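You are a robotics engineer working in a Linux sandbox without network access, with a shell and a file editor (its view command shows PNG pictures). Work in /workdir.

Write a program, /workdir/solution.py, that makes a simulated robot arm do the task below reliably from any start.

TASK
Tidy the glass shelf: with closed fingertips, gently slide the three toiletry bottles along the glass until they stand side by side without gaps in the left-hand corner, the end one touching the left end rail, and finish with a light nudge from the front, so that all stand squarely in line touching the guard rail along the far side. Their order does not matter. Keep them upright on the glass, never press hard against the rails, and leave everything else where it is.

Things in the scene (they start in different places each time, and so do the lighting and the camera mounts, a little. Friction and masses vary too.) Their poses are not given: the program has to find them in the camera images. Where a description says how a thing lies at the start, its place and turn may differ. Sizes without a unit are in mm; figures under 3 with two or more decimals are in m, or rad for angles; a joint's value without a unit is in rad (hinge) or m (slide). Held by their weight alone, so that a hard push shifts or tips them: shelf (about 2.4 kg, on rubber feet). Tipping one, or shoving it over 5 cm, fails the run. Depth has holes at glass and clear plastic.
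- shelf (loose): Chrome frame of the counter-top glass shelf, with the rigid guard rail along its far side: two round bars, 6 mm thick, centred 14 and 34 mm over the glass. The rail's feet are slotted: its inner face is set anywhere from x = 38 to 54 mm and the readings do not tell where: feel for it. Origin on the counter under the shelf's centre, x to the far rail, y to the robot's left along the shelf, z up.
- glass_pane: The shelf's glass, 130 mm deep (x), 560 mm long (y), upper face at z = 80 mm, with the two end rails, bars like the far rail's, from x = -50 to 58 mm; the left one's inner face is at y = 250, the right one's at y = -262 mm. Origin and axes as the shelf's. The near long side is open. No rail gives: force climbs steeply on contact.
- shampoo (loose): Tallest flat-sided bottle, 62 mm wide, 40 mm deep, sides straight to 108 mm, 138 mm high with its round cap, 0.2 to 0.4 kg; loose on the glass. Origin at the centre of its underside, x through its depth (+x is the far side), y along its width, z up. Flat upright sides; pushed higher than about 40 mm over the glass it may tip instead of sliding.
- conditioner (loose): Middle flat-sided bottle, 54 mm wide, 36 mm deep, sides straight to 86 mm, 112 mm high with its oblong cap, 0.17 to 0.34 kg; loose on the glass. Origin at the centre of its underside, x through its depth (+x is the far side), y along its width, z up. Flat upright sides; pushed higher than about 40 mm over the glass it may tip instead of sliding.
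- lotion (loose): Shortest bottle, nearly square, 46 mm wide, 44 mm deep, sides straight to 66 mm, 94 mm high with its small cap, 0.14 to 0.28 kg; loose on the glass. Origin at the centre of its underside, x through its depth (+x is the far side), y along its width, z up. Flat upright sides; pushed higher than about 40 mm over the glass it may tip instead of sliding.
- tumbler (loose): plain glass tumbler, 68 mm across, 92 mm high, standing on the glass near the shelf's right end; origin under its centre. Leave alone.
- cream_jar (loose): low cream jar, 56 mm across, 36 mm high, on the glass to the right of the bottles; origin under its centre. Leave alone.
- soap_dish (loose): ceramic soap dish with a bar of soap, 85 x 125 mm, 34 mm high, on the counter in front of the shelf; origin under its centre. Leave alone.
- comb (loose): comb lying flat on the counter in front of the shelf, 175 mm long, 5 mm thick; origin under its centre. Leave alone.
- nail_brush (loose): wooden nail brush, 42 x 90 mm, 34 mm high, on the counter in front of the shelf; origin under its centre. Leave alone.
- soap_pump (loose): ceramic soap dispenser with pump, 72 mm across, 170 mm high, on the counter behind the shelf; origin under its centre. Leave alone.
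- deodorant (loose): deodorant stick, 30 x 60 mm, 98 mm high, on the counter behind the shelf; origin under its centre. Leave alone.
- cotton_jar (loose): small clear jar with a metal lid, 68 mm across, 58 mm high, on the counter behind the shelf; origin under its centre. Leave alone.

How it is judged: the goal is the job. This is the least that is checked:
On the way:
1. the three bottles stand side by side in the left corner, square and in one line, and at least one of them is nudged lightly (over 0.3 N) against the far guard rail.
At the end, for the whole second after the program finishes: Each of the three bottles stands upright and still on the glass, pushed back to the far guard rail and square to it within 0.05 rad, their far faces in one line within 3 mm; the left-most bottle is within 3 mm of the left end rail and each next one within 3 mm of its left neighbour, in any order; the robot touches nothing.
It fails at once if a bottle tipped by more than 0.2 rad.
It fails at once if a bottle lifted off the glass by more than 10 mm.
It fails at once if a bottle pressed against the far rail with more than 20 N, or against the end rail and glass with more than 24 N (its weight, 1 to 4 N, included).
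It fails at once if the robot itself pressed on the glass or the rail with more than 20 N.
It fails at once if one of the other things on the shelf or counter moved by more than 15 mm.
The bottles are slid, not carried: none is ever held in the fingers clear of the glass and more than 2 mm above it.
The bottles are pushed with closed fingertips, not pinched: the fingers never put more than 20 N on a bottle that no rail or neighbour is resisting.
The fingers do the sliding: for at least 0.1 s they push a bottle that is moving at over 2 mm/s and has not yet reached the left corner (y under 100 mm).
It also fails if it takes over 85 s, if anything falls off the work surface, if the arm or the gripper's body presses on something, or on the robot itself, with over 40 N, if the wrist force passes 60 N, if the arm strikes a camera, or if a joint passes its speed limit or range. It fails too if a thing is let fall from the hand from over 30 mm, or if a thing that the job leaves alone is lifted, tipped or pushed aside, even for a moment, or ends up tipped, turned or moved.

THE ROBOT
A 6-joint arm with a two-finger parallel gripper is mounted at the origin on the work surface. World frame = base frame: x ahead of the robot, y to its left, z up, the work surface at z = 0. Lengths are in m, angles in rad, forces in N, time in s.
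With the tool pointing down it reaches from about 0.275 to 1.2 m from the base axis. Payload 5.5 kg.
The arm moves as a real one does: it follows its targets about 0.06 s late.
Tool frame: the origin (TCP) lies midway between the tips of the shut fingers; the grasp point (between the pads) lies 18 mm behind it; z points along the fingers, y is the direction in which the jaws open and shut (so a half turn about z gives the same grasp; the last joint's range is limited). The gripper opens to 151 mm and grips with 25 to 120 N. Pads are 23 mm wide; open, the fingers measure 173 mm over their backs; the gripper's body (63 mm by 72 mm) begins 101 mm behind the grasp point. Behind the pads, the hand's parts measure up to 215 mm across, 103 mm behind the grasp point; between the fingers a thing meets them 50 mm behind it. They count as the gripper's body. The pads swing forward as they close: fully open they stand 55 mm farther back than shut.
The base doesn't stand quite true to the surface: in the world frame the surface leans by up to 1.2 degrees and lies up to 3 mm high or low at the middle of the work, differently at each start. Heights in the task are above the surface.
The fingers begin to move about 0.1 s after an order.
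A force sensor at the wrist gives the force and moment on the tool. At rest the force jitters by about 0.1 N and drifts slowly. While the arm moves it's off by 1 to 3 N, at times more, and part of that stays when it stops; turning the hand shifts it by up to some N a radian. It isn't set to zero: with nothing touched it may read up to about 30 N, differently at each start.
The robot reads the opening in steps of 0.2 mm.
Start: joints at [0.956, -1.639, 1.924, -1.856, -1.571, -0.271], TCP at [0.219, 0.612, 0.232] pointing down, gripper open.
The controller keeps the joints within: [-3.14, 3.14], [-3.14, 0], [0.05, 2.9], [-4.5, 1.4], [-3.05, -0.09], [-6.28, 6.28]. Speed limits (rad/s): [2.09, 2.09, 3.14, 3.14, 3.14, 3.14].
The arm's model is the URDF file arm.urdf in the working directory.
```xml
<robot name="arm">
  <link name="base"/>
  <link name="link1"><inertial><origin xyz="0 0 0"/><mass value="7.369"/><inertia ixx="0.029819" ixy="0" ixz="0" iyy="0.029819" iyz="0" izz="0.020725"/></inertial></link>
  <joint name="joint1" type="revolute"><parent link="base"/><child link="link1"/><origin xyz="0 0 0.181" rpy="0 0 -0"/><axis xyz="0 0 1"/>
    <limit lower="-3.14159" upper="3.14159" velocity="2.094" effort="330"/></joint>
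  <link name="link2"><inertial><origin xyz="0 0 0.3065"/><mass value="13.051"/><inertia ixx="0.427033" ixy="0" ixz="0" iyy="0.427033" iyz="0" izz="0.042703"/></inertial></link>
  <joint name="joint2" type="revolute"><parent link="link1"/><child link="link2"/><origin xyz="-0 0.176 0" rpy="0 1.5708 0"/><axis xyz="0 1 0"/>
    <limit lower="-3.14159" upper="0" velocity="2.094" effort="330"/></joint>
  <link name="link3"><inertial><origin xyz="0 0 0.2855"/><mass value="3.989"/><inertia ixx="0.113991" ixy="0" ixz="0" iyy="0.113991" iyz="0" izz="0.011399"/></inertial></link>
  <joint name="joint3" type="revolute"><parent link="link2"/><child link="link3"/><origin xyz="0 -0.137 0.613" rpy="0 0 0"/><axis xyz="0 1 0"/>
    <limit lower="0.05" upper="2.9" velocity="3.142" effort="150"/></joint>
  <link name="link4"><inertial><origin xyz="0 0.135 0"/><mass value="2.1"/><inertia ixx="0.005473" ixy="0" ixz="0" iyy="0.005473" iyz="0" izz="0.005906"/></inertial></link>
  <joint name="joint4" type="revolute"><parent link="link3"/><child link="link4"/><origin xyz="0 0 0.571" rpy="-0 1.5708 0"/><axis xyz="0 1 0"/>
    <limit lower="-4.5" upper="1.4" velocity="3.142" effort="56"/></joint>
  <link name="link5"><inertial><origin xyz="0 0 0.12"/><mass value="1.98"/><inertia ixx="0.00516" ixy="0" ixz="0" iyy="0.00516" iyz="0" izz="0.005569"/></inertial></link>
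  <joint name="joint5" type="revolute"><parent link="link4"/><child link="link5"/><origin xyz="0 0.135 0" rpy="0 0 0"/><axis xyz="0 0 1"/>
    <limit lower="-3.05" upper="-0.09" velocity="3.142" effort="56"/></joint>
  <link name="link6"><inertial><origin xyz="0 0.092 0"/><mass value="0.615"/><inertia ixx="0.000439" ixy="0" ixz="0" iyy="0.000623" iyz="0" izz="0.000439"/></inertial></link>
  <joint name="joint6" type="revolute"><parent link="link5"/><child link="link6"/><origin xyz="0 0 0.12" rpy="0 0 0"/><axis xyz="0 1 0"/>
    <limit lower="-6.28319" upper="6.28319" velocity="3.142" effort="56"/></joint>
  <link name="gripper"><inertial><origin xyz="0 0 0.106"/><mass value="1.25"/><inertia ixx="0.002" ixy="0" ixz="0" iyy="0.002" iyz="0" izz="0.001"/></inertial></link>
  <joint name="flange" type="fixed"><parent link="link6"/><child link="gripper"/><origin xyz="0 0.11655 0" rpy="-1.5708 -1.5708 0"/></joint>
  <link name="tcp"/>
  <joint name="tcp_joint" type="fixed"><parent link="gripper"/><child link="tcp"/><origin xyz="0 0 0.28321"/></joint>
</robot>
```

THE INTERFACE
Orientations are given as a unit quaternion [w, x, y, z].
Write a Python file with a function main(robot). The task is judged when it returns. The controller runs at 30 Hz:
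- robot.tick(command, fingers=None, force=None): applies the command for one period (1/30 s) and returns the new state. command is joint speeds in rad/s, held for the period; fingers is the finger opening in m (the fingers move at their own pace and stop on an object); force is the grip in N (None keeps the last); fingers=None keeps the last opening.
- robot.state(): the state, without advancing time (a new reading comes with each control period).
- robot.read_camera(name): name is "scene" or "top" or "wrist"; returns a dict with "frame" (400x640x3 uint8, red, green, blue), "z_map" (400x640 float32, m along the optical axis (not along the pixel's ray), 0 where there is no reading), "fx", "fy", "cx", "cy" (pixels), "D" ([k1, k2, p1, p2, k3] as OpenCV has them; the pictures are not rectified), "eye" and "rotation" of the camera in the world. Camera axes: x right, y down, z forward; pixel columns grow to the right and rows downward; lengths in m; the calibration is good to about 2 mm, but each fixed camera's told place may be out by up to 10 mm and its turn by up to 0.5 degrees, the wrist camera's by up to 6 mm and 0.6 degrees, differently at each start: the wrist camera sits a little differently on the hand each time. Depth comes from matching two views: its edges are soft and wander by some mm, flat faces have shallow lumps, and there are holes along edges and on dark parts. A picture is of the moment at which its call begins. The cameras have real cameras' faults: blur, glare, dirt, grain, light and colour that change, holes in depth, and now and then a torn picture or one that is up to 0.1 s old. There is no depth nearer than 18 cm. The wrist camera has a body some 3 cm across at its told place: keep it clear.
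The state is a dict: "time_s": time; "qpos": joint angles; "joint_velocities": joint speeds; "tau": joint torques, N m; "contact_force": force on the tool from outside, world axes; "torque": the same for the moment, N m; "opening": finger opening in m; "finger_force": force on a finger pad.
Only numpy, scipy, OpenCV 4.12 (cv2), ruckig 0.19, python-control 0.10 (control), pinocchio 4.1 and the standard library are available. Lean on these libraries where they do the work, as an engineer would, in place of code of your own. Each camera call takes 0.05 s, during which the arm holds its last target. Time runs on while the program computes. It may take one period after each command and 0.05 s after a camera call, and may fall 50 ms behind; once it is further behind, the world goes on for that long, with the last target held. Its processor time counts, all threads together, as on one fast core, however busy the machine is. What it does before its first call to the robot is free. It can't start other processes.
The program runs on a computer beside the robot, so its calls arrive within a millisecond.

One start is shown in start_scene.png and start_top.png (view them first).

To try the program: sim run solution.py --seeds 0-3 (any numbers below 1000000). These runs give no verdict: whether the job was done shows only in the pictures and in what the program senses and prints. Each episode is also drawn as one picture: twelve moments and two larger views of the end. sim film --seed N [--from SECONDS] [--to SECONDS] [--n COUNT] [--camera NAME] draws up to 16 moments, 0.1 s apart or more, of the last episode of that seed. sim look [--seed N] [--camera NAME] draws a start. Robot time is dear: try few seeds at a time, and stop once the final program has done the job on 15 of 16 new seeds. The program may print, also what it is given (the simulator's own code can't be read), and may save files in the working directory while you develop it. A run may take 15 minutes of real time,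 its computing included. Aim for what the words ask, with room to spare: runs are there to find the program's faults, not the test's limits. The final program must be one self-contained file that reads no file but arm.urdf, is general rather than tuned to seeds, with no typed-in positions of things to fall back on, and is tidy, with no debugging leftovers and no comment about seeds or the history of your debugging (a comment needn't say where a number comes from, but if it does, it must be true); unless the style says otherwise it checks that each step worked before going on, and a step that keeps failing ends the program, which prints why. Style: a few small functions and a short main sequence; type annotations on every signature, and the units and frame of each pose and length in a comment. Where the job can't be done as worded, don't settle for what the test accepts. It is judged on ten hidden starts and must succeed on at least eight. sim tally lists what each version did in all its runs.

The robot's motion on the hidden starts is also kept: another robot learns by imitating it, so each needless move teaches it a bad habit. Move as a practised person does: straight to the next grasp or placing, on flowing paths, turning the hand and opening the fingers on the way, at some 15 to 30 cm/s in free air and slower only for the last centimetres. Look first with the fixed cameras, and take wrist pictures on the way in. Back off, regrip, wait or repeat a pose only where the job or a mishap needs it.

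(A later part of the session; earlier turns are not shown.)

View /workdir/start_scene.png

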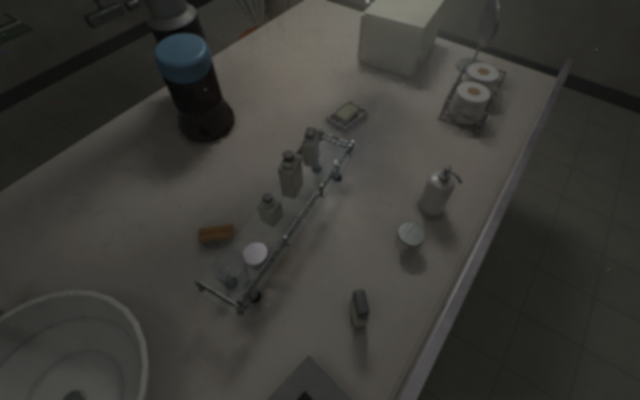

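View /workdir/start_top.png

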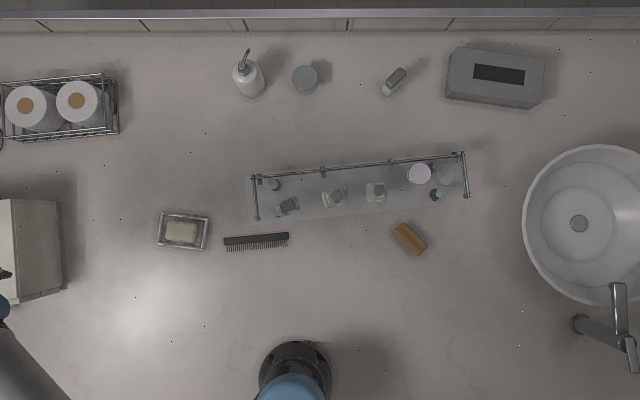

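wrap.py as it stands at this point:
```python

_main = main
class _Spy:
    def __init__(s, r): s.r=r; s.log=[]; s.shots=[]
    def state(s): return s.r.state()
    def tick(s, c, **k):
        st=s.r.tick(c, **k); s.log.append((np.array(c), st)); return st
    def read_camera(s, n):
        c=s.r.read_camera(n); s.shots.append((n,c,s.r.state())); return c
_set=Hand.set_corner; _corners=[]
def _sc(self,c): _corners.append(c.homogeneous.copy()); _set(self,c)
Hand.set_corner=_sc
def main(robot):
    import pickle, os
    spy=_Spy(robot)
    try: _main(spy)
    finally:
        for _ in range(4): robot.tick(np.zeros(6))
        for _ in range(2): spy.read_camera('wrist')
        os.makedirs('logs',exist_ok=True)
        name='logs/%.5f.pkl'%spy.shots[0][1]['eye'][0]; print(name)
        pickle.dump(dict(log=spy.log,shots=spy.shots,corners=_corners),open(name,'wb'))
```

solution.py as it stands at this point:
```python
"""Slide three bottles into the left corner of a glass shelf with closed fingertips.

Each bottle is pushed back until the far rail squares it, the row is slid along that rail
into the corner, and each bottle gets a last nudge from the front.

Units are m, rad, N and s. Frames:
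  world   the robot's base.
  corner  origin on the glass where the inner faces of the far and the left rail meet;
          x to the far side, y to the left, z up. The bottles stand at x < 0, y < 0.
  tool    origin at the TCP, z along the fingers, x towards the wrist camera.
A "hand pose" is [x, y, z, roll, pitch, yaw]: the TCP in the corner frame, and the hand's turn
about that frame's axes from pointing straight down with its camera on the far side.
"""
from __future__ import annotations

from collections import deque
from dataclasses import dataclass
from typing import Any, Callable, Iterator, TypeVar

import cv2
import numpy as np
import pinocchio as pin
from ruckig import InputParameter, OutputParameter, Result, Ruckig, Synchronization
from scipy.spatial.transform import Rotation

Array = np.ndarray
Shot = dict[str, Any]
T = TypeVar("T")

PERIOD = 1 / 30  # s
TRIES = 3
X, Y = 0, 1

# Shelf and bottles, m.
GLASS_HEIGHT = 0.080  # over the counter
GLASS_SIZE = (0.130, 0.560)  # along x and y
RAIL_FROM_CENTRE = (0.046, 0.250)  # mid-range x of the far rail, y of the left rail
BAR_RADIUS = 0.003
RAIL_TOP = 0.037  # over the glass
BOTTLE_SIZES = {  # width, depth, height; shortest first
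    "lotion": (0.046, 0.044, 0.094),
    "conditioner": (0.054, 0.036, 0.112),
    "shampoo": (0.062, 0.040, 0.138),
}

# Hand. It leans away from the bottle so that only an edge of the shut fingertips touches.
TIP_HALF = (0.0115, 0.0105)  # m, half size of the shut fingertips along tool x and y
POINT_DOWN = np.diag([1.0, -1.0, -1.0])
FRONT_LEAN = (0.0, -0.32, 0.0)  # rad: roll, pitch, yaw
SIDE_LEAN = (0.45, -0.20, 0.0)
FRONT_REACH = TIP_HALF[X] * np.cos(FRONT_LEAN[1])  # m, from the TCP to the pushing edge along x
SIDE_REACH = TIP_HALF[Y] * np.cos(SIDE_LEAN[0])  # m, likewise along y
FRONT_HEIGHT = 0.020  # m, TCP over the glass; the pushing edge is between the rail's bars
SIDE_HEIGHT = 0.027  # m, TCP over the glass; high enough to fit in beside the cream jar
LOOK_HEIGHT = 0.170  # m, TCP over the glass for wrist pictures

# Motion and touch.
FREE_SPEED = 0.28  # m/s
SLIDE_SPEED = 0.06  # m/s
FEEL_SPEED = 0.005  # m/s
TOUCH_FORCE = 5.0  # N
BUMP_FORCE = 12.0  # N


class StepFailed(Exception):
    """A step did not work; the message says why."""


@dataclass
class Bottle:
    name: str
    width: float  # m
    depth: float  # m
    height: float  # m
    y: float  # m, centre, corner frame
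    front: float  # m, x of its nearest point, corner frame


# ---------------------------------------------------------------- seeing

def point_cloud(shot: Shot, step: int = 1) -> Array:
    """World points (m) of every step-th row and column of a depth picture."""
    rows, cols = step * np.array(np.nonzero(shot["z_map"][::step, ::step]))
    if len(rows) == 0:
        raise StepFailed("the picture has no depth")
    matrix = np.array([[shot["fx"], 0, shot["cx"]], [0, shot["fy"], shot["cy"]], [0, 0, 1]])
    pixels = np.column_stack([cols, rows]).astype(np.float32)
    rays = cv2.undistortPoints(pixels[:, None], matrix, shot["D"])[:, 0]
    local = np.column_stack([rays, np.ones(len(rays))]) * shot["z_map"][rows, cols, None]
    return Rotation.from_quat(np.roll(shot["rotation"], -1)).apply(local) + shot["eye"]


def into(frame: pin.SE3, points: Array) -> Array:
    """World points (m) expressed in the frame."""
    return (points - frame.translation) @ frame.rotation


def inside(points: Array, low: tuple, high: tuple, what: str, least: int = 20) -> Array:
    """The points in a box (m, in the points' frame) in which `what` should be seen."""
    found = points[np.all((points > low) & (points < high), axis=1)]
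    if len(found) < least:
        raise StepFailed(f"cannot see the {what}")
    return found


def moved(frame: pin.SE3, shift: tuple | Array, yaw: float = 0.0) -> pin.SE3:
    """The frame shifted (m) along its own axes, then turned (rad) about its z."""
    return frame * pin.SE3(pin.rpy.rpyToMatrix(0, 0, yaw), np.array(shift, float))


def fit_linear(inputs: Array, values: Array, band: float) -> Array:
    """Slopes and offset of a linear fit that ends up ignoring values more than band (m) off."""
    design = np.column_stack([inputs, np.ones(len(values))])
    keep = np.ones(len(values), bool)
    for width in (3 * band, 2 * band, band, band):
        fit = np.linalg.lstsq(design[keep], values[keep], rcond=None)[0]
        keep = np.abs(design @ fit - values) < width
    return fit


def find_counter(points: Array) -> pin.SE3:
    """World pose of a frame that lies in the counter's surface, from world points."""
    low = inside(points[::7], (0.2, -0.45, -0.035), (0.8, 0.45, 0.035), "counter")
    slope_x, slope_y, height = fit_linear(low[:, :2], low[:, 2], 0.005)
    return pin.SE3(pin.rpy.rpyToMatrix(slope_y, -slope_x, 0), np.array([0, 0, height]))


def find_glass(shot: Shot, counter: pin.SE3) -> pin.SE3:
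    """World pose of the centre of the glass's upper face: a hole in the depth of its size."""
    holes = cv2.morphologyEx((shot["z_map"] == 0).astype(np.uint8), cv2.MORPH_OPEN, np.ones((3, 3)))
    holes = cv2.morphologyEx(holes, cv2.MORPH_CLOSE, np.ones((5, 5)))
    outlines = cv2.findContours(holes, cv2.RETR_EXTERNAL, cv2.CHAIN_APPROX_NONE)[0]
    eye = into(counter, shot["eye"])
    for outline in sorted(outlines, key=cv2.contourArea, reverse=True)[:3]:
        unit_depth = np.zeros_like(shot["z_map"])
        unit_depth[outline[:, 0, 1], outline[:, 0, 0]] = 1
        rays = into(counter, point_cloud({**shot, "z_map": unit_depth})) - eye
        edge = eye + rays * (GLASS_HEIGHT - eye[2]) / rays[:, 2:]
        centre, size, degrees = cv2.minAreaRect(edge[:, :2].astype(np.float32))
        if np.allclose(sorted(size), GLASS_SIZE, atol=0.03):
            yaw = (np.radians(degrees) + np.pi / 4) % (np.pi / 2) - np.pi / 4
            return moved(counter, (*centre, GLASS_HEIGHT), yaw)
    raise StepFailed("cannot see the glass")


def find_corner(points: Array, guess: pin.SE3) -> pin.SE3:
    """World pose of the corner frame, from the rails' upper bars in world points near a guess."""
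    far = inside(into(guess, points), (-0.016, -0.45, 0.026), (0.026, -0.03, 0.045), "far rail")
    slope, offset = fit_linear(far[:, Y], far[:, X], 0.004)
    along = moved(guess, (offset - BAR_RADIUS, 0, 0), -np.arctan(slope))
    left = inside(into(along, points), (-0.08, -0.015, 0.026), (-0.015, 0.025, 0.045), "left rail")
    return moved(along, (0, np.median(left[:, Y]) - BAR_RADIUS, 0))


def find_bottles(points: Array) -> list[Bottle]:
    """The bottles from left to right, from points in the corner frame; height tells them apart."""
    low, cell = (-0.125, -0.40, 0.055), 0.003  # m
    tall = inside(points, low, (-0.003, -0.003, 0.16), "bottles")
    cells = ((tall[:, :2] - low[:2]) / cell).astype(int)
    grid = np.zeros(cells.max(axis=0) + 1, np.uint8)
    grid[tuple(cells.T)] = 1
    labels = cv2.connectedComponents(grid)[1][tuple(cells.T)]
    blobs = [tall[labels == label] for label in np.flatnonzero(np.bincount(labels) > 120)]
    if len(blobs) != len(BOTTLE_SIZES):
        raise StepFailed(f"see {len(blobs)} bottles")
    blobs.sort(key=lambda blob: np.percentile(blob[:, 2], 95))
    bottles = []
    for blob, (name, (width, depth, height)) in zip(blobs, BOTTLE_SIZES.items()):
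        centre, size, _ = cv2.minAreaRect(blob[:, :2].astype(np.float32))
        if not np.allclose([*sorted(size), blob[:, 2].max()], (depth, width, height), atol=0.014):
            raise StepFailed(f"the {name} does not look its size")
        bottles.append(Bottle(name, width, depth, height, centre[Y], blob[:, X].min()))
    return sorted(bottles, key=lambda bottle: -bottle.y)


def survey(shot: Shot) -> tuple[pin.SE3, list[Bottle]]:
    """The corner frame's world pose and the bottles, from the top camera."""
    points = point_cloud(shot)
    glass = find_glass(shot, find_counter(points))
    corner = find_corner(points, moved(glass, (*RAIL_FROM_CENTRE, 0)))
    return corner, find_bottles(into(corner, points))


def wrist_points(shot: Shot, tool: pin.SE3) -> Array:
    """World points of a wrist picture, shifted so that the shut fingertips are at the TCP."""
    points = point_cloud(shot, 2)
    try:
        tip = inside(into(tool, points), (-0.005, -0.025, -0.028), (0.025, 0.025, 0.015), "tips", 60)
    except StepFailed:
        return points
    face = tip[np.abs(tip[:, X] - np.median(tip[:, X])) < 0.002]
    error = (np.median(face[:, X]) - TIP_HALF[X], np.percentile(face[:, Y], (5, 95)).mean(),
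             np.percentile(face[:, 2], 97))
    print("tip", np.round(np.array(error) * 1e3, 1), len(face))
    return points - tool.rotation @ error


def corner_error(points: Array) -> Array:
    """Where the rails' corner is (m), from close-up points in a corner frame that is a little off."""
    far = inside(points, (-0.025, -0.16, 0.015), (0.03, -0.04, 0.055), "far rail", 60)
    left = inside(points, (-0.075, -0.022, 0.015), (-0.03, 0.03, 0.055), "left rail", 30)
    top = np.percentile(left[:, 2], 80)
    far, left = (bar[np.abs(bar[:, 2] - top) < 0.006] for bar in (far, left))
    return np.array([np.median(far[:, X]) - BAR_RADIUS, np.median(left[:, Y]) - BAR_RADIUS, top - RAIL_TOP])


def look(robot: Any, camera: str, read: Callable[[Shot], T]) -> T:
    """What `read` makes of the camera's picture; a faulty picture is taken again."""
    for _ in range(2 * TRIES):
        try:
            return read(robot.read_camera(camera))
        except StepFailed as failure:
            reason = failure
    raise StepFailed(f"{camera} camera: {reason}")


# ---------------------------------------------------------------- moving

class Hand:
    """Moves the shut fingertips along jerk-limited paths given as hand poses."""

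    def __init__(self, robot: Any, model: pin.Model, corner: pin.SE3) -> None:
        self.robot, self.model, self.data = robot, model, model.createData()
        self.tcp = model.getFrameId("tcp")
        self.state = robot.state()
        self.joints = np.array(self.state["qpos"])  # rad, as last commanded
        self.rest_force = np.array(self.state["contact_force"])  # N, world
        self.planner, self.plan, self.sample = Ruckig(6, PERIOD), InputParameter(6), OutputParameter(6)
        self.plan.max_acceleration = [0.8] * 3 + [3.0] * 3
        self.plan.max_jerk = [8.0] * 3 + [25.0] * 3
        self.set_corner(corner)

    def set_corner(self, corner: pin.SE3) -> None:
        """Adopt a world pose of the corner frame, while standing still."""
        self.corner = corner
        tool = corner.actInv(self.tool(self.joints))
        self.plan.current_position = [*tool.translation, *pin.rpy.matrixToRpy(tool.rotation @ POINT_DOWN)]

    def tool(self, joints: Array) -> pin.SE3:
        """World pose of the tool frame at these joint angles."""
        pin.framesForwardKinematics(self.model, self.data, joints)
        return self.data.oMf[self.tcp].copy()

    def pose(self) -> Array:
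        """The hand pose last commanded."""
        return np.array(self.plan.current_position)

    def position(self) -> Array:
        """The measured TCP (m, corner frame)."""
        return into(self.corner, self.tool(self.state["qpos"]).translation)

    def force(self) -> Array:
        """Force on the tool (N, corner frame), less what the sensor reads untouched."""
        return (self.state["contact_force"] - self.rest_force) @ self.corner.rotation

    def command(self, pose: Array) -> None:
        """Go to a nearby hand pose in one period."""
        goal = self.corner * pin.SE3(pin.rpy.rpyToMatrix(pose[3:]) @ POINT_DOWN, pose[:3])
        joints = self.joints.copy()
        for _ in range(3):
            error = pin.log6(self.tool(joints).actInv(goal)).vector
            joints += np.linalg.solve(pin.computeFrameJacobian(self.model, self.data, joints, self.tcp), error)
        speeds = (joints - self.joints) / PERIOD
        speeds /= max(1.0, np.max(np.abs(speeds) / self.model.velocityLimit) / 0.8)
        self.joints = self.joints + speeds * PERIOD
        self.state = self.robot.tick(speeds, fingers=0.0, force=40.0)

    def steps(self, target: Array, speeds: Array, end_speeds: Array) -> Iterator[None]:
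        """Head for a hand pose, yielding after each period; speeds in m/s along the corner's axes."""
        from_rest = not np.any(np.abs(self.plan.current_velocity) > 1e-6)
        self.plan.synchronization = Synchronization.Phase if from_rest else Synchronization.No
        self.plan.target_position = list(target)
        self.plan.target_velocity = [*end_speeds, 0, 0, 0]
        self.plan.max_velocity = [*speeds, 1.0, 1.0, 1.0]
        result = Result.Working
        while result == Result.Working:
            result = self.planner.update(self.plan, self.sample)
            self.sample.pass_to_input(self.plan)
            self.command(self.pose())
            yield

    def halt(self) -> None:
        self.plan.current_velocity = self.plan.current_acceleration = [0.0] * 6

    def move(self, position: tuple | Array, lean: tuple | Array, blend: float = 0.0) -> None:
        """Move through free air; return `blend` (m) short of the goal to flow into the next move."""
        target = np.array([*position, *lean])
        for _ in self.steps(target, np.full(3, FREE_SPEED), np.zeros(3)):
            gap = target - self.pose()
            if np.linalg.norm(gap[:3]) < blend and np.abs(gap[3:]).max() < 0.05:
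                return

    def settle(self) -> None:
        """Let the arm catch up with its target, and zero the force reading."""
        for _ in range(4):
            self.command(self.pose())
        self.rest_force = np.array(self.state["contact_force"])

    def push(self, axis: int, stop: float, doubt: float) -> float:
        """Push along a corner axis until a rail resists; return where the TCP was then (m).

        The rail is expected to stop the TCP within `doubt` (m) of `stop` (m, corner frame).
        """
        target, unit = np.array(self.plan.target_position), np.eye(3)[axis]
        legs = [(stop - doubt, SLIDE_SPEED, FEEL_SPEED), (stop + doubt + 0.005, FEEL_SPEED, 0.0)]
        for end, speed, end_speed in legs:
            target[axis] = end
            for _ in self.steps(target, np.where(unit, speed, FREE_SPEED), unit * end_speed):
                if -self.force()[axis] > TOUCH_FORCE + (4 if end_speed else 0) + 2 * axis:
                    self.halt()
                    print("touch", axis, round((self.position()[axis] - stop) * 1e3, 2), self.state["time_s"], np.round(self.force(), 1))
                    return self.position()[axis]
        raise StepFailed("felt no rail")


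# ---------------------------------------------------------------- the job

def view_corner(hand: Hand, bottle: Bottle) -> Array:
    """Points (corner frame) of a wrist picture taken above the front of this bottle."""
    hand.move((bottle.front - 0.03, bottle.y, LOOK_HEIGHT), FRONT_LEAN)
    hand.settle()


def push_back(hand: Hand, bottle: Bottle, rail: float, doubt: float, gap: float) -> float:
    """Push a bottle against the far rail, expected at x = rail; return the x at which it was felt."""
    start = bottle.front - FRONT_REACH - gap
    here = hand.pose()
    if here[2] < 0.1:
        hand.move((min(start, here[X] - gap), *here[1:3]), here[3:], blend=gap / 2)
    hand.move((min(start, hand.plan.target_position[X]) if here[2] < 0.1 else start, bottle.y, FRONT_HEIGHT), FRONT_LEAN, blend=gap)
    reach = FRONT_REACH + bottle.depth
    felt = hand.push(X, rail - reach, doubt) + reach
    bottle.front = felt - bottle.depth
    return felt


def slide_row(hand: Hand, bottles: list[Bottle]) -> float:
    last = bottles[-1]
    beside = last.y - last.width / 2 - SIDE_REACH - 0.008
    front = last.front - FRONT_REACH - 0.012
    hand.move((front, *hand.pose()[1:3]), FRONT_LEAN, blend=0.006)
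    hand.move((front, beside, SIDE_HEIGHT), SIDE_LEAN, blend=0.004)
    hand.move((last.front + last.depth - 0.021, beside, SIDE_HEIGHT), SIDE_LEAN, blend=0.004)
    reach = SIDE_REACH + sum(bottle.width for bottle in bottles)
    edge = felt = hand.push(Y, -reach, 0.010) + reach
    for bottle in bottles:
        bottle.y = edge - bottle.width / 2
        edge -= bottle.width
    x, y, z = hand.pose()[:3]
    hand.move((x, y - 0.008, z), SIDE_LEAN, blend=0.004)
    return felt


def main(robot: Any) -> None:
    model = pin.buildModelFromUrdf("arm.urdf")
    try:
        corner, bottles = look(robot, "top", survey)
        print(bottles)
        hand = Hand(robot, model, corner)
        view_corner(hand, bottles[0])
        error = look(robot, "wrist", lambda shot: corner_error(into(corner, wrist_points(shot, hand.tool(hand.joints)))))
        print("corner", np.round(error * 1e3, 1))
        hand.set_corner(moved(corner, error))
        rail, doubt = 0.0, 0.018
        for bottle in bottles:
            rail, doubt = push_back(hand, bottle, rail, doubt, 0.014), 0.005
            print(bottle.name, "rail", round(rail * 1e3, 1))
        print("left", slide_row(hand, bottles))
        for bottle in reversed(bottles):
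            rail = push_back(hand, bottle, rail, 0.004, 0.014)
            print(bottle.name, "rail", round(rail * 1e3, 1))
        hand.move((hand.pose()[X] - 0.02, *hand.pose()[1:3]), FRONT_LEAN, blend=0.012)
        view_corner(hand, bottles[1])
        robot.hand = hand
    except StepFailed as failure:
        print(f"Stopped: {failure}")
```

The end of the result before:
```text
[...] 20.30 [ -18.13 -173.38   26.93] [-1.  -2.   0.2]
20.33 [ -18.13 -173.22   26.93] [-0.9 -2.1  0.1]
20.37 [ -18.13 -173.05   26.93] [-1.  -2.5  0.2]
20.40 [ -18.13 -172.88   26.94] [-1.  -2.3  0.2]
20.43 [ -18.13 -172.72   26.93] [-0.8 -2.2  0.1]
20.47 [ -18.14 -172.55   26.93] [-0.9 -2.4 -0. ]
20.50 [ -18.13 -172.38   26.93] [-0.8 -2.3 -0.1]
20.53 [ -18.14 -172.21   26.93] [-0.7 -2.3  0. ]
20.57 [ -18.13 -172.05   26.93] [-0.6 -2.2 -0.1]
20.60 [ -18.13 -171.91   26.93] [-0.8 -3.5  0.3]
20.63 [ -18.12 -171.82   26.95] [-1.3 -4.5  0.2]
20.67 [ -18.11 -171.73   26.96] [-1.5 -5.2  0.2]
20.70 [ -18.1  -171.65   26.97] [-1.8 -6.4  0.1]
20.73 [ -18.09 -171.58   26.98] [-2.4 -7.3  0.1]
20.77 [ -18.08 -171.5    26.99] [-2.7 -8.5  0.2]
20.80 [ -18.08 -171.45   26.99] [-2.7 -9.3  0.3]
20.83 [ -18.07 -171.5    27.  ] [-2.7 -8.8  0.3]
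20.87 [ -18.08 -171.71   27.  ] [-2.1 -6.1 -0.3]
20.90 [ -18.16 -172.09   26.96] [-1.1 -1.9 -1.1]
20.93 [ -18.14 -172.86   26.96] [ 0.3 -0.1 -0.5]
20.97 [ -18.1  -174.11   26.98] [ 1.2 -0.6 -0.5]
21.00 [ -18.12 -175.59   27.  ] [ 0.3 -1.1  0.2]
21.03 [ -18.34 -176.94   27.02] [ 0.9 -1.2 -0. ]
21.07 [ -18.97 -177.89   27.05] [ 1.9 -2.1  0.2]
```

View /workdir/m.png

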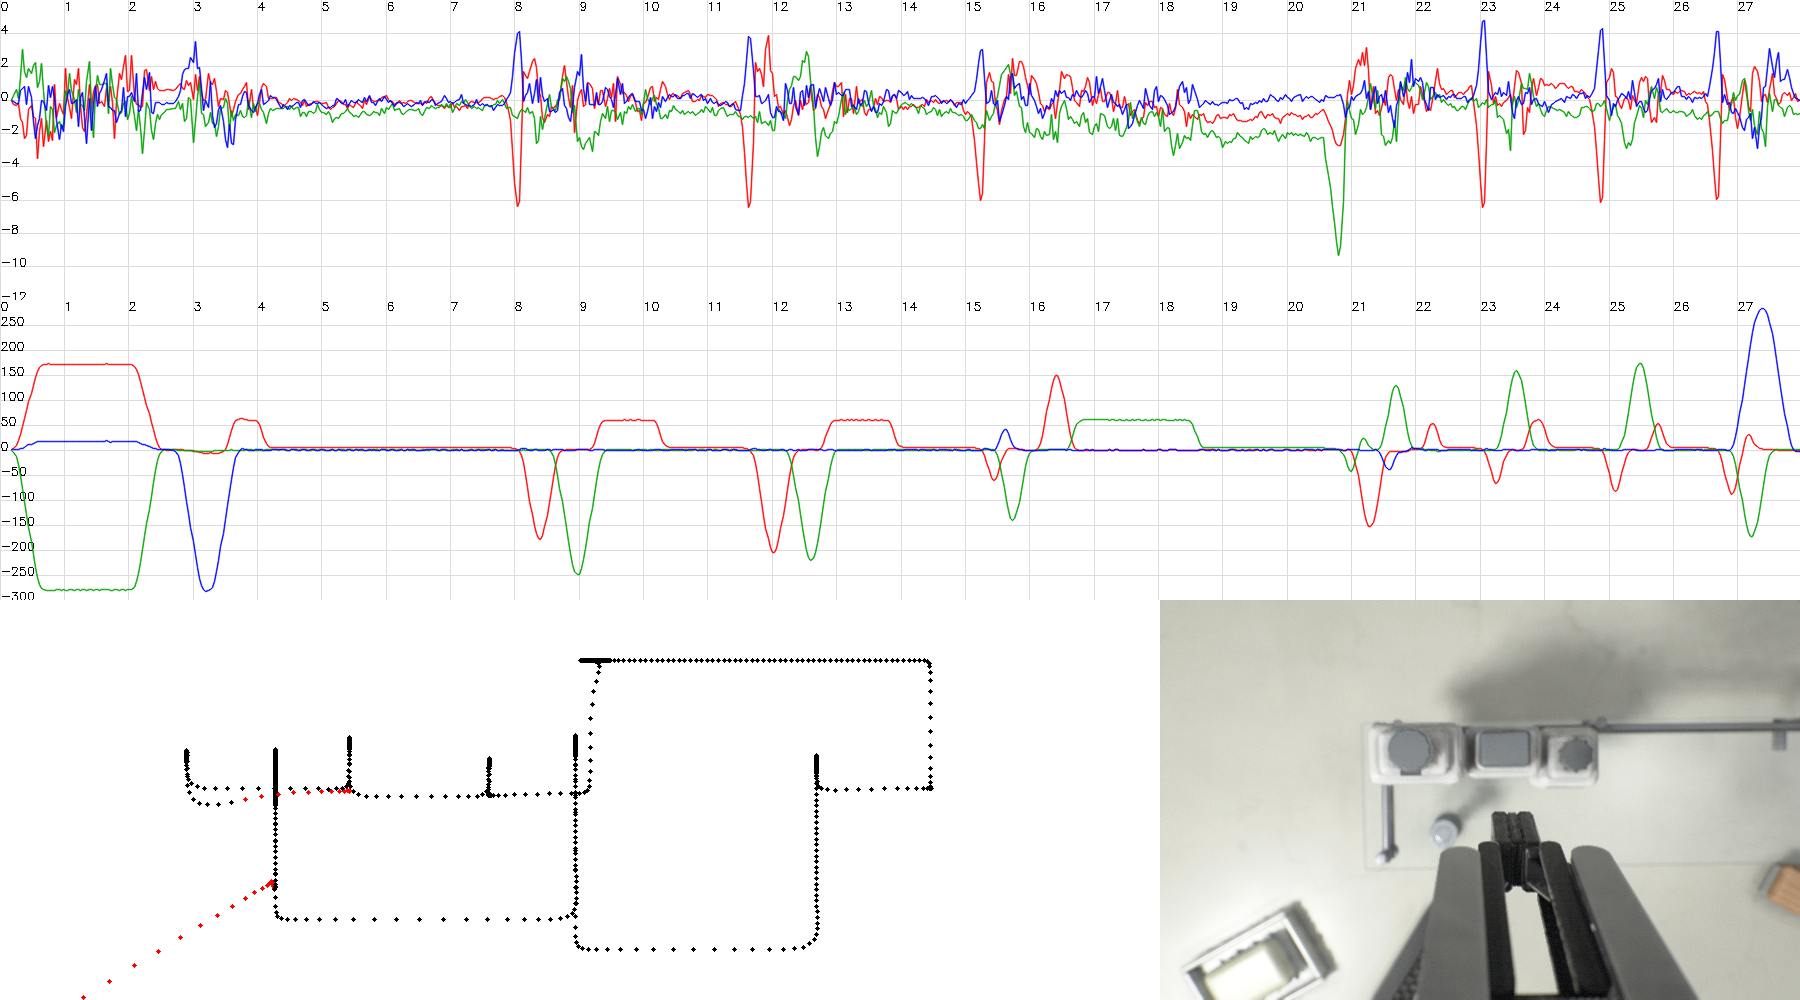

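```bash
cd /workdir; python3 - <<'E'
s=open('solution.py').read()
a=s.index('# Hand. It leans'); b=s.index('class StepFailed')
s=s[:a]+'''# Hand. It leans away from the bottle so that only an edge of the shut fingertips touches.
TIP_HALF = (0.0115, 0.0105)  # m, half size of the shut fingertips along tool x and y
POINT_DOWN = np.diag([1.0, -1.0, -1.0])
FRONT_LEAN = (0.0, -0.32, 0.0)  # rad: roll, pitch, yaw
SIDE_LEAN = (0.45, -0.32, 0.0)
FRONT_REACH = TIP_HALF[X] * np.cos(FRONT_LEAN[1])  # m, from the TCP to the pushing edge along x
SIDE_REACH = TIP_HALF[Y] * np.cos(SIDE_LEAN[0])  # m, likewise along y
SIDE_ROOM = 0.026  # m along y that the leaning fingertips take up below the cream jar's top
FRONT_HEIGHT = 0.020  # m, TCP over the glass; the pushing edge is between the rail's bars
SIDE_HEIGHT = 0.028  # m, TCP over the glass
LOOK_HEIGHT = 0.170  # m, TCP over the glass for wrist pictures
CLEARANCE = 0.016  # m, kept when passing in front of a bottle
SLANT = 0.3  # sideways per forward travel at which a bottle still follows the fingertips

# Motion and touch.
FREE_SPEED = 0.26  # m/s along each axis
SLIDE_SPEED = 0.06  # m/s
FEEL_SPEED = 0.006  # m/s
TOUCH_RISE = 3.5  # N, a quick rise by this much is a rail
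BUMP_FORCE = 11.0  # N, stops any motion


'''+s[b:]
s=s.replace('''    y: float  # m, centre, corner frame
    front: float  # m, x of its nearest point, corner frame
''','''    y: float  # m, corner frame: its centre once it is pushed square
    front: float  # m, corner frame: x of its nearest point

    @property
    def right(self) -> float:
        """y (m, corner frame) of its right-hand face."""
        return self.y - self.width / 2


@dataclass
class Layout:
    corner: pin.SE3  # world pose of the corner frame
    bottles: list[Bottle]  # left to right
    jar: float  # m, corner frame: y of the cream jar's left edge
''')
s=s.replace("RAIL_TOP = 0.037  # over the glass\n","RAIL_TOP = 0.037  # over the glass\nJAR_RADIUS = 0.028\n")
s=s.replace('''            yaw = (np.radians(degrees) + np.pi / 4) % (np.pi / 2) - np.pi / 4
            return moved(counter, (*centre, GLASS_HEIGHT), yaw)''','''            return moved(counter, (*centre, GLASS_HEIGHT), yaw)''')
s=s.replace("centre, size, degrees = cv2.minAreaRect(edge[:, :2].astype(np.float32))\n        if np.allclose(sorted(size),","centre, size, yaw = fit_rectangle(edge)\n        if np.allclose(size,")
s=s.replace('''def find_counter(''','''def fit_rectangle(points: Array) -> tuple[tuple, list, float]:
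    """Centre (m), sides (m, shorter first) and least turn (rad) of the points' outline from above."""
    centre, size, degrees = cv2.minAreaRect(points[:, :2].astype(np.float32))
    return centre, sorted(size), np.radians((degrees + 45) % 90 - 45)


def find_counter(''')
s=s.replace("centre, size, _ = cv2.minAreaRect(blob[:, :2].astype(np.float32))","centre, size, yaw = fit_rectangle(blob)").replace("[*sorted(size), blob","[*size, blob")
s=s.replace("        bottles.append(Bottle(name, width, depth, height, centre[Y], blob[:, X].min()))","""        swing = 0.4 * depth * np.sin(yaw)  # it turns square about a point near its front face
        bottles.append(Bottle(name, width, depth, height, centre[Y] - swing, blob[:, X].min()))""")
a=s.index('def survey'); b=s.index('def wrist_points')
s=s[:a]+'''def survey(shot: Shot) -> Layout:
    """The shelf and what stands on it, from a picture of the top camera."""
    points = point_cloud(shot)
    glass = find_glass(shot, find_counter(points))
    corner = find_corner(points, moved(glass, (*RAIL_FROM_CENTRE, 0)))
    local = into(corner, points)
    bottles = find_bottles(local)
    lid = inside(local, (-0.10, -0.46, 0.028), (-0.008, bottles[-1].right - 0.015, 0.044), "cream jar")
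    return Layout(corner, bottles, np.median(lid[:, Y]) + JAR_RADIUS)


def landmarks(layout: Layout) -> Array:
    """World positions (m) of the corner and of the bottles' fronts."""
    spots = [(0.0, 0.0, 0.0)] + [(bottle.front, bottle.y, 0.0) for bottle in layout.bottles]
    return np.array([layout.corner.act(np.array(spot)) for spot in spots])


'''+s[b:]
a=s.index('def look('); b=s.index('# ---------------------------------------------------------------- moving')
s=s[:a]+'''def cap_centres(points: Array, bottles: list[Bottle]) -> Array:
    """x, y (m) of each bottle's cap, from corner-frame points of the row standing in the corner."""
    centres = []
    for bottle in bottles:
        low = (-bottle.depth - 0.01, bottle.right + 0.003, bottle.height - 0.005)
        high = (0.01, bottle.right + bottle.width - 0.003, bottle.height + 0.006)
        cap = inside(points, low, high, f"{bottle.name} in its place")
        centres.append(np.percentile(cap[:, :2], (3, 97), axis=0).mean(axis=0))
    return np.array(centres)


def look(robot: Any, camera: str, read: Callable[[Shot], T], places: Callable[[T], Array] = np.asarray) -> T:
    """What `read` makes of the camera's view, once two pictures agree on its `places` (m)."""
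    seen: list[Array] = []
    reason = "the pictures disagree"
    for _ in range(3 * TRIES):
        try:
            result = read(robot.read_camera(camera))
        except StepFailed as failure:
            reason = str(failure)
            continue
        if any(np.abs(places(result) - earlier).max() < 0.004 for earlier in seen):
            return result
        seen.append(places(result))
    raise StepFailed(f"{camera} camera: {reason}")


'''+s[b:]
a=s.index('    def halt(')
s=s[:a]+'''    def halt(self) -> None:
        """Drop the current move where it is."""
        self.plan.current_velocity = self.plan.current_acceleration = [0.0] * 6
        self.plan.target_position = self.plan.current_position

    def move(self, position: tuple | Array, lean: tuple | Array, blend: float = 0.0) -> None:
        """Move through free air; return `blend` (m) short of the goal to flow into the next move."""
        target = np.array([*position, *lean])
        for _ in self.steps(target, np.full(3, FREE_SPEED), np.zeros(3)):
            if np.linalg.norm(self.force()) > BUMP_FORCE + TOUCH_RISE:
                raise StepFailed("the hand bumped into something")
            gap = target - self.pose()
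            if np.linalg.norm(gap[:3]) < blend and np.abs(gap[3:]).max() < 0.1:
                return

    def settle(self) -> None:
        """Let the arm catch up with its target in free air, and zero the force reading."""
        for _ in range(2):
            self.command(self.pose())
        self.rest_force = np.array(self.state["contact_force"])

    def advance(self, axis: int, end: float, speed: float, end_speed: float, slant: float = 0.0) -> bool:
        """Advance along a corner axis to `end` (m), veering left by `slant`; False if a rail resists."""
        target, unit = self.goal(), np.eye(3)[axis]
        target[Y] += slant * (end - target[axis])
        target[axis] = end
        speeds = np.where(unit, speed, slant * speed or FREE_SPEED)
        for _ in self.steps(target, speeds, unit * end_speed):
            self.resistance.append(-self.force()[axis])
            risen = self.resistance[-1] - np.median(self.resistance) > TOUCH_RISE
            if self.resistance[-1] > BUMP_FORCE or (risen and speed == FEEL_SPEED):
                self.halt()
                return False
        return True

    def push(self, axis: int, stop: float, doubt: float, slant: float = 0.0) -> float:
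        """Push along a corner axis until a rail resists; return where the TCP then was (m).

        The rail should stop the TCP no more than `doubt` (m) short of `stop` (m, corner frame);
        from there on the hand feels its way.
        """
        if stop - doubt > self.pose()[axis]:
            self.advance(axis, stop - doubt, SLIDE_SPEED, FEEL_SPEED, slant)
        for _ in range(TRIES):
            if self.advance(axis, stop + 2 * doubt, FEEL_SPEED, 0.0):
                raise StepFailed("felt no rail where one should be")
            if self.position()[axis] > stop - doubt:
                print("touch", axis, round((self.position()[axis] - stop) * 1e3, 2), round(self.state["time_s"], 1), np.round(self.force(), 1))
                return self.position()[axis]
            self.move(self.pose()[:3] - 0.003 * np.eye(3)[axis], self.pose()[3:])
        raise StepFailed("a bottle is stuck short of the rail")


# ---------------------------------------------------------------- the job

def look_down(hand: Hand, bottle: Bottle, read: Callable[[Array], Array]) -> Array:
    """What `read` makes of wrist points (corner frame) taken from above this bottle's front."""
    hand.move((bottle.front - FRONT_REACH - CLEARANCE, bottle.y, LOOK_HEIGHT), FRONT_LEAN)
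    hand.settle()
    tool = hand.tool(hand.joints)
    return look(hand.robot, "wrist", lambda shot: read(into(hand.corner, wrist_points(shot, tool))))


def lane(bottles: list[Bottle]) -> float:
    """x (m, corner frame) along which the TCP passes in front of these bottles."""
    return min(bottle.front for bottle in bottles) - FRONT_REACH - CLEARANCE


def come_round(hand: Hand, x: float, y: float, z: float, lean: tuple) -> None:
    """Draw back to the lane at x and swing along it to y, z (m, corner frame)."""
    if hand.pose()[X] > x + CLEARANCE / 2:
        leaving = max(tuple(hand.goal()[3:]), lean)  # stay leaning outwards while beside a bottle
        hand.move((x, *hand.goal()[1:3]), leaving, blend=CLEARANCE)
    hand.move((x, y, z), lean, blend=CLEARANCE)


def push_to_rail(hand: Hand, bottle: Bottle, x: float, rail: float, doubt: float, left: float = 0.0) -> float:
    """From the lane at x, push a bottle to the far rail, expected at `rail`, and up to `left` leftwards.

    Returns the x at which the rail was felt. All in m, corner frame.
    """
    reach = FRONT_REACH + bottle.depth
    travel = max(rail - doubt - bottle.depth - bottle.front, 1e-3)
    slant = float(np.clip(left / travel, 0.0, SLANT))
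    aim = bottle.y - slant * bottle.depth / 4
    come_round(hand, x, aim, FRONT_HEIGHT, FRONT_LEAN)
    if slant:
        hand.advance(X, bottle.front - FRONT_REACH, SLIDE_SPEED, SLIDE_SPEED)
    felt = hand.push(X, rail - reach, doubt, slant) + reach
    bottle.y += slant * travel
    bottle.front = felt - bottle.depth
    return felt


def line_up(hand: Hand, bottles: list[Bottle]) -> None:
    """Push the bottles to the far rail, left one first, and align the corner frame with the felt rail."""
    first, middle, last = bottles
    felt = [push_to_rail(hand, first, lane([first]), 0.0, FIRST_DOUBT)]
    felt.append(push_to_rail(hand, middle, lane([first, middle]), felt[-1], 0.004))
    # The last one also goes leftwards, which makes room for the fingers beside the cream jar.
    spare = middle.right - last.right - last.width - 0.012
    felt.append(push_to_rail(hand, last, lane([middle, last]), felt[-1], 0.004, spare))
    ys = [bottle.y for bottle in bottles]
    slope, offset = np.polyfit(ys, felt, 1)
    print("line", round(slope, 4), round(offset * 1e3, 1), np.round((np.polyval((slope, offset), ys) - felt) * 1e3, 2))
    if abs(slope) > 0.03 or np.abs(np.polyval((slope, offset), ys) - felt).max() > 0.002:
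        raise StepFailed("the bottles did not line up along the far rail")
    hand.set_corner(moved(hand.corner, (offset, 0, 0), -np.arctan(slope)))
    for bottle in bottles:
        bottle.front = -bottle.depth


def close_row(hand: Hand, bottles: list[Bottle], jar: float) -> None:
    """Slide the row along the far rail until the left rail stops it; jar is the jar's edge (y, m)."""
    last = bottles[-1]
    gap = np.clip((last.right - jar - SIDE_ROOM) / 2, 0.005, 0.014)
    print("gap", round(gap * 1e3, 1), "right", round(last.right * 1e3, 1), "jar", round(jar * 1e3, 1))
    beside = last.right - SIDE_REACH - gap
    passed = [bottle for bottle in bottles if bottle.right < hand.pose()[Y]]
    come_round(hand, lane(passed or [last]), beside, SIDE_HEIGHT, SIDE_LEAN)
    hand.move((-0.022, beside, SIDE_HEIGHT), SIDE_LEAN, blend=0.006)
    reach = SIDE_REACH + sum(bottle.width for bottle in bottles)
    edge = hand.push(Y, -reach, 0.006) + reach
    for bottle in bottles:
        bottle.y = edge - bottle.width / 2
        edge = bottle.right
    hand.move(hand.pose()[:3] - (0, 0.006, 0), SIDE_LEAN, blend=0.005)


def nudge_row(hand: Hand, bottles: list[Bottle]) -> bool:
    """Nudge each bottle from the front, right one first; True if all then stand at the far rail."""
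    felt = [push_to_rail(hand, bottle, lane(bottles) + 0.004, 0.0, 0.003) for bottle in reversed(bottles)]
    hand.move((lane(bottles[:1]), *hand.pose()[1:3]), FRONT_LEAN, blend=CLEARANCE - 0.002)
    return np.abs(felt).max() < 0.002


def row_in_place(hand: Hand, bottles: list[Bottle]) -> bool:
    """Lift the hand clear and see whether the bottles stand upright where they were left."""
    caps = look_down(hand, bottles[0], lambda points: cap_centres(points, bottles))
    wanted = [(-bottle.depth / 2, bottle.y) for bottle in bottles]
    print("caps", np.round((caps - wanted) * 1e3, 1).tolist())
    return np.abs(caps - wanted).max() < 0.006


def main(robot: Any) -> None:
    model = pin.buildModelFromUrdf("arm.urdf")
    try:
        layout = look(robot, "top", survey, landmarks)
        hand, bottles = Hand(robot, model, layout.corner), layout.bottles
        hand.set_corner(moved(hand.corner, look_down(hand, bottles[0], corner_error)))
        line_up(hand, bottles)
        for _ in range(TRIES):
            close_row(hand, bottles, layout.jar)
            if nudge_row(hand, bottles) and row_in_place(hand, bottles):
                print("The bottles stand in a row in the left corner.")
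                return
        raise StepFailed("the row does not stay closed and square")
    except StepFailed as failure:
        print(f"Stopped: {failure}")
'''
s=s.replace("# Motion and touch.\n","# Motion and touch.\nFIRST_DOUBT = 0.012\n")
s=s.replace('''        self.planner, self.plan''','''        self.resistance: deque[float] = deque(maxlen=20)  # N, recent force against the push
        self.planner, self.plan''')
s=s.replace('''POINT_DOWN)]

''','''POINT_DOWN)]
        self.halt()

''')
s=s.replace('''    def position(self)''','''    def goal(self) -> Array:
        """The hand pose now headed for."""
        return np.array(self.plan.target_position)

    def position(self)''')
s=s.replace('''        target = np.array([*position, *lean])
''','''        target = np.array([*position, *lean])
        self.resistance.clear()
''')
open('solution.py','w').write(s)
w=open('wrap.py').read()
w=w.replace("def main(robot):","""_cr=close_row
def close_row(hand,bottles,jar):
    hand.robot.read_camera('scene'); _cr(hand,bottles,jar)
def main(robot):""").replace("        for _ in range(4): robot.tick(np.zeros(6))\n        for _ in range(2): spy.read_camera('wrist')\n","        spy.read_camera('wrist')\n")
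open('wrap.py','w').write(w)
E
python3 -c "
from solution import *
import glob,pickle,time
for f in sorted(glob.glob('tops/*')):
    L=survey(pickle.load(open(f,'rb'))); print('%.5f'%pickle.load(open(f,'rb'))['eye'][0],[(x.name[:3],round(x.y*1e3),round(x.front*1e3)) for x in L.bottles],round(L.jar*1e3),round((L.bottles[-1].right-L.jar)*1e3))
" && cat solution.py wrap.py > dev.py && sim run dev.py --seeds 1-4
```

```text
0.38180 [('con', -76, -75), ('sha', -190, -87), ('lot', -302, -91)] -376 52
0.39477 [('con', -81, -85), ('sha', -171, -88), ('lot', -264, -79)] -377 90
0.39928 [('lot', -79, -98), ('sha', -197, -98), ('con', -289, -91)] -369 53
0.40049 [('con', -74, -92), ('sha', -184, -80), ('lot', -294, -81)] -374 56
0.40523 [('con', -80, -93), ('sha', -183, -81), ('lot', -284, -81)] -369 62
0.40855 [('con', -78, -99), ('sha', -170, -83), ('lot', -272, -96)] -374 79
0.41084 [('con', -57, -83), ('lot', -165, -70), ('sha', -292, -70)] -370 47
0.41586 [('con', -82, -93), ('lot', -172, -87), ('sha', -298, -93)] -371 41
0.41870 [('con', -77, -85), ('sha', -185, -82), ('lot', -302, -83)] -375 50
0.42035 [('sha', -68, -85), ('lot', -160, -88), ('con', -278, -72)] -373 68
0.42123 [('sha', -63, -75), ('con', -173, -86), ('lot', -259, -96)] -373 91
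0.43126 [('sha', -71, -84), ('con', -170, -91), ('lot', -277, -100)] -370 70
0.44151 [('lot', -70, -89), ('con', -179, -74), ('sha', -297, -92)] -368 40
0.45020 [('lot', -76, -87), ('sha', -207, -84), ('con', -302, -90)] -373 44
0.45466 [('con', -67, -99), ('lot', -176, -99), ('sha', -263, -76)] -370 76
0.45575 [('lot', -72, -94), ('sha', -166, -76), ('con', -261, -77)] -367 79
seed 1: ran (24.57 s, 0.07 s of it while the program computed)
  peaks (forces smoothed over 0.04 s; joint_speed as a share of its limit): {'wrist_N': 9.31, 'joint_speed': 0.39}
  printed:
    tip [-2.3 -5.  -4.7] 198
    tip [-2.1 -5.  -5.9] 195
    touch 0 0.26 6.2 [-6.2  0.5  4.1]
    touch 0 0.04 9.1 [-6.8  0.4  5. ]
    touch 0 -0.09 11.8 [-4.5  0.2  2.8]
    line 0.0003 0.3 [ 0.02 -0.04  0.02]
    gap 14.0 right -295.9 jar -373.6
    touch 1 0.61 17.0 [-1.  -5.1 -1. ]
    touch 0 -0.1 19.1 [-3.8 -0.4  2.4]
    touch 0 -0.0 20.5 [-5.5 -0.3  3.4]
    touch 0 0.02 21.9 [-6.  -0.1  4.5]
    tip [-1.9 -4.8 -5.5] 216
    tip [-2.  -4.9 -5.3] 204
    caps [[-0.2, -0.1], [-0.1, 0.4], [-0.1, 0.6]]
    The bottles stand in a row in the left corner.
    logs/0.42035.pkl
seed 2: ran (25.44 s, 0.14 s of it while the program computed)
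  peaks (forces smoothed over 0.04 s; joint_speed as a share of its limit): {'wrist_N': 8.96, 'joint_speed': 0.61}
  printed:
    tip [-4.5  0.2 -3.7] 211
    tip [-4.5  0.3 -4.5] 211
    touch 0 -0.27 6.9 [-5.5  0.1  3.1]
    touch 0 0.01 9.8 [-5.2 -0.1  2.4]
    touch 0 0.13 12.8 [-5.   0.3  2.5]
    line -0.0008 -0.4 [-0.02  0.04 -0.02]
    gap 14.0 right -280.9 jar -373.9
    touch 1 1.52 17.9 [-0.7 -6.  -2.1]
    touch 0 -0.12 19.9 [-3.8 -0.3  2. ]
    touch 0 -0.1 21.2 [-4.4  0.1  2.5]
    touch 0 0.06 22.8 [-5.2 -0.8  3.6]
    tip [-4.2  0.7 -3.3] 230
    tip [-4.3  0.7 -2.9] 236
    caps [[0.5, -0.8], [-0.9, -0.5], [-0.6, -0.7]]
    The bottles stand in a row in the left corner.
    logs/0.40855.pkl
seed 3: ran (26.82 s, 0.16 s of it while the program computed)
  peaks (forces smoothed over 0.04 s; joint_speed as a share of its limit): {'wrist_N': 9.13, 'joint_speed': 0.39}
  printed:
    tip [ 0.7 -0.9 -6.6] 184
    tip [ 0.7 -1.1 -3. ] 183
    touch 0 2.59 7.6 [-6.2 -0.3  4.1]
    touch 0 0.06 10.8 [-6.6  0.2  3.9]
    touch 0 -0.01 13.9 [-5.3  0.5  3.1]
    line -0.0003 2.6 [ 0.01 -0.02  0.01]
    gap 14.0 right -300.7 jar -369.3
    touch 1 0.1 19.1 [-1.2 -6.2  2.1]
    touch 0 -0.1 21.2 [-3.8  0.1  2.5]
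    touch 0 -0.1 22.7 [-4.4 -0.4  2.9]
    touch 0 0.01 24.0 [-5.4  0.4  4.2]
    tip [ 1.1 -0.9 -6.9] 191
    tip [ 0.9 -0.9 -6.4] 198
    tip [ 0.9 -0.9 -7.4] 198
    tip [ 0.7 -0.9 -6.4] 195
    caps [[-0.8, -0.4], [-0.5, -0.6], [-0.4, 0.5]]
    The bottles stand in a row in the left corner.
    logs/0.39928.pkl
seed 4: ran (26.87 s, 0.21 s of it while the program computed)
  peaks (forces smoothed over 0.04 s; joint_speed as a share of its limit): {'wrist_N': 10.1, 'joint_speed': 0.39}
  printed:
    tip [ 0.9 -1.1  1.2] 213
    tip [ 0.8 -1.4  2.1] 209
    touch 0 1.47 7.0 [-3.9 -1.1  3.1]
    touch 0 1.22 10.1 [-5.2 -0.3  3.6]
    touch 0 1.48 13.5 [-5.4 -0.8  3.4]
    line -0.0134 0.4 [ 0.   -0.01  0.  ]
    gap 14.0 right -312.5 jar -369.4
    touch 1 2.32 19.3 [ 0.1 -6.  -0.8]
    touch 0 0.04 21.4 [-5.7 -0.6  3.5]
    touch 0 0.02 22.8 [-4.3 -0.6  2.7]
    touch 0 0.08 24.2 [-3.6 -0.6  2.3]
    tip [ 1.1 -0.9  0.5] 247
    tip [ 1.  -0.8  0.2] 235
    caps [[-0.6, -0.6], [-0.2, 0.1], [-0.1, 0.7]]
    The bottles stand in a row in the left corner.
    logs/0.41586.pkl
seed 1 drawn, picture: /workdir/pics/film_23_1.png
seed 2 drawn, picture: /workdir/pics/film_23_2.png
seed 3 drawn, picture: /workdir/pics/film_23_3.png
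seed 4 drawn, picture: /workdir/pics/film_23_4.png
4 run
```

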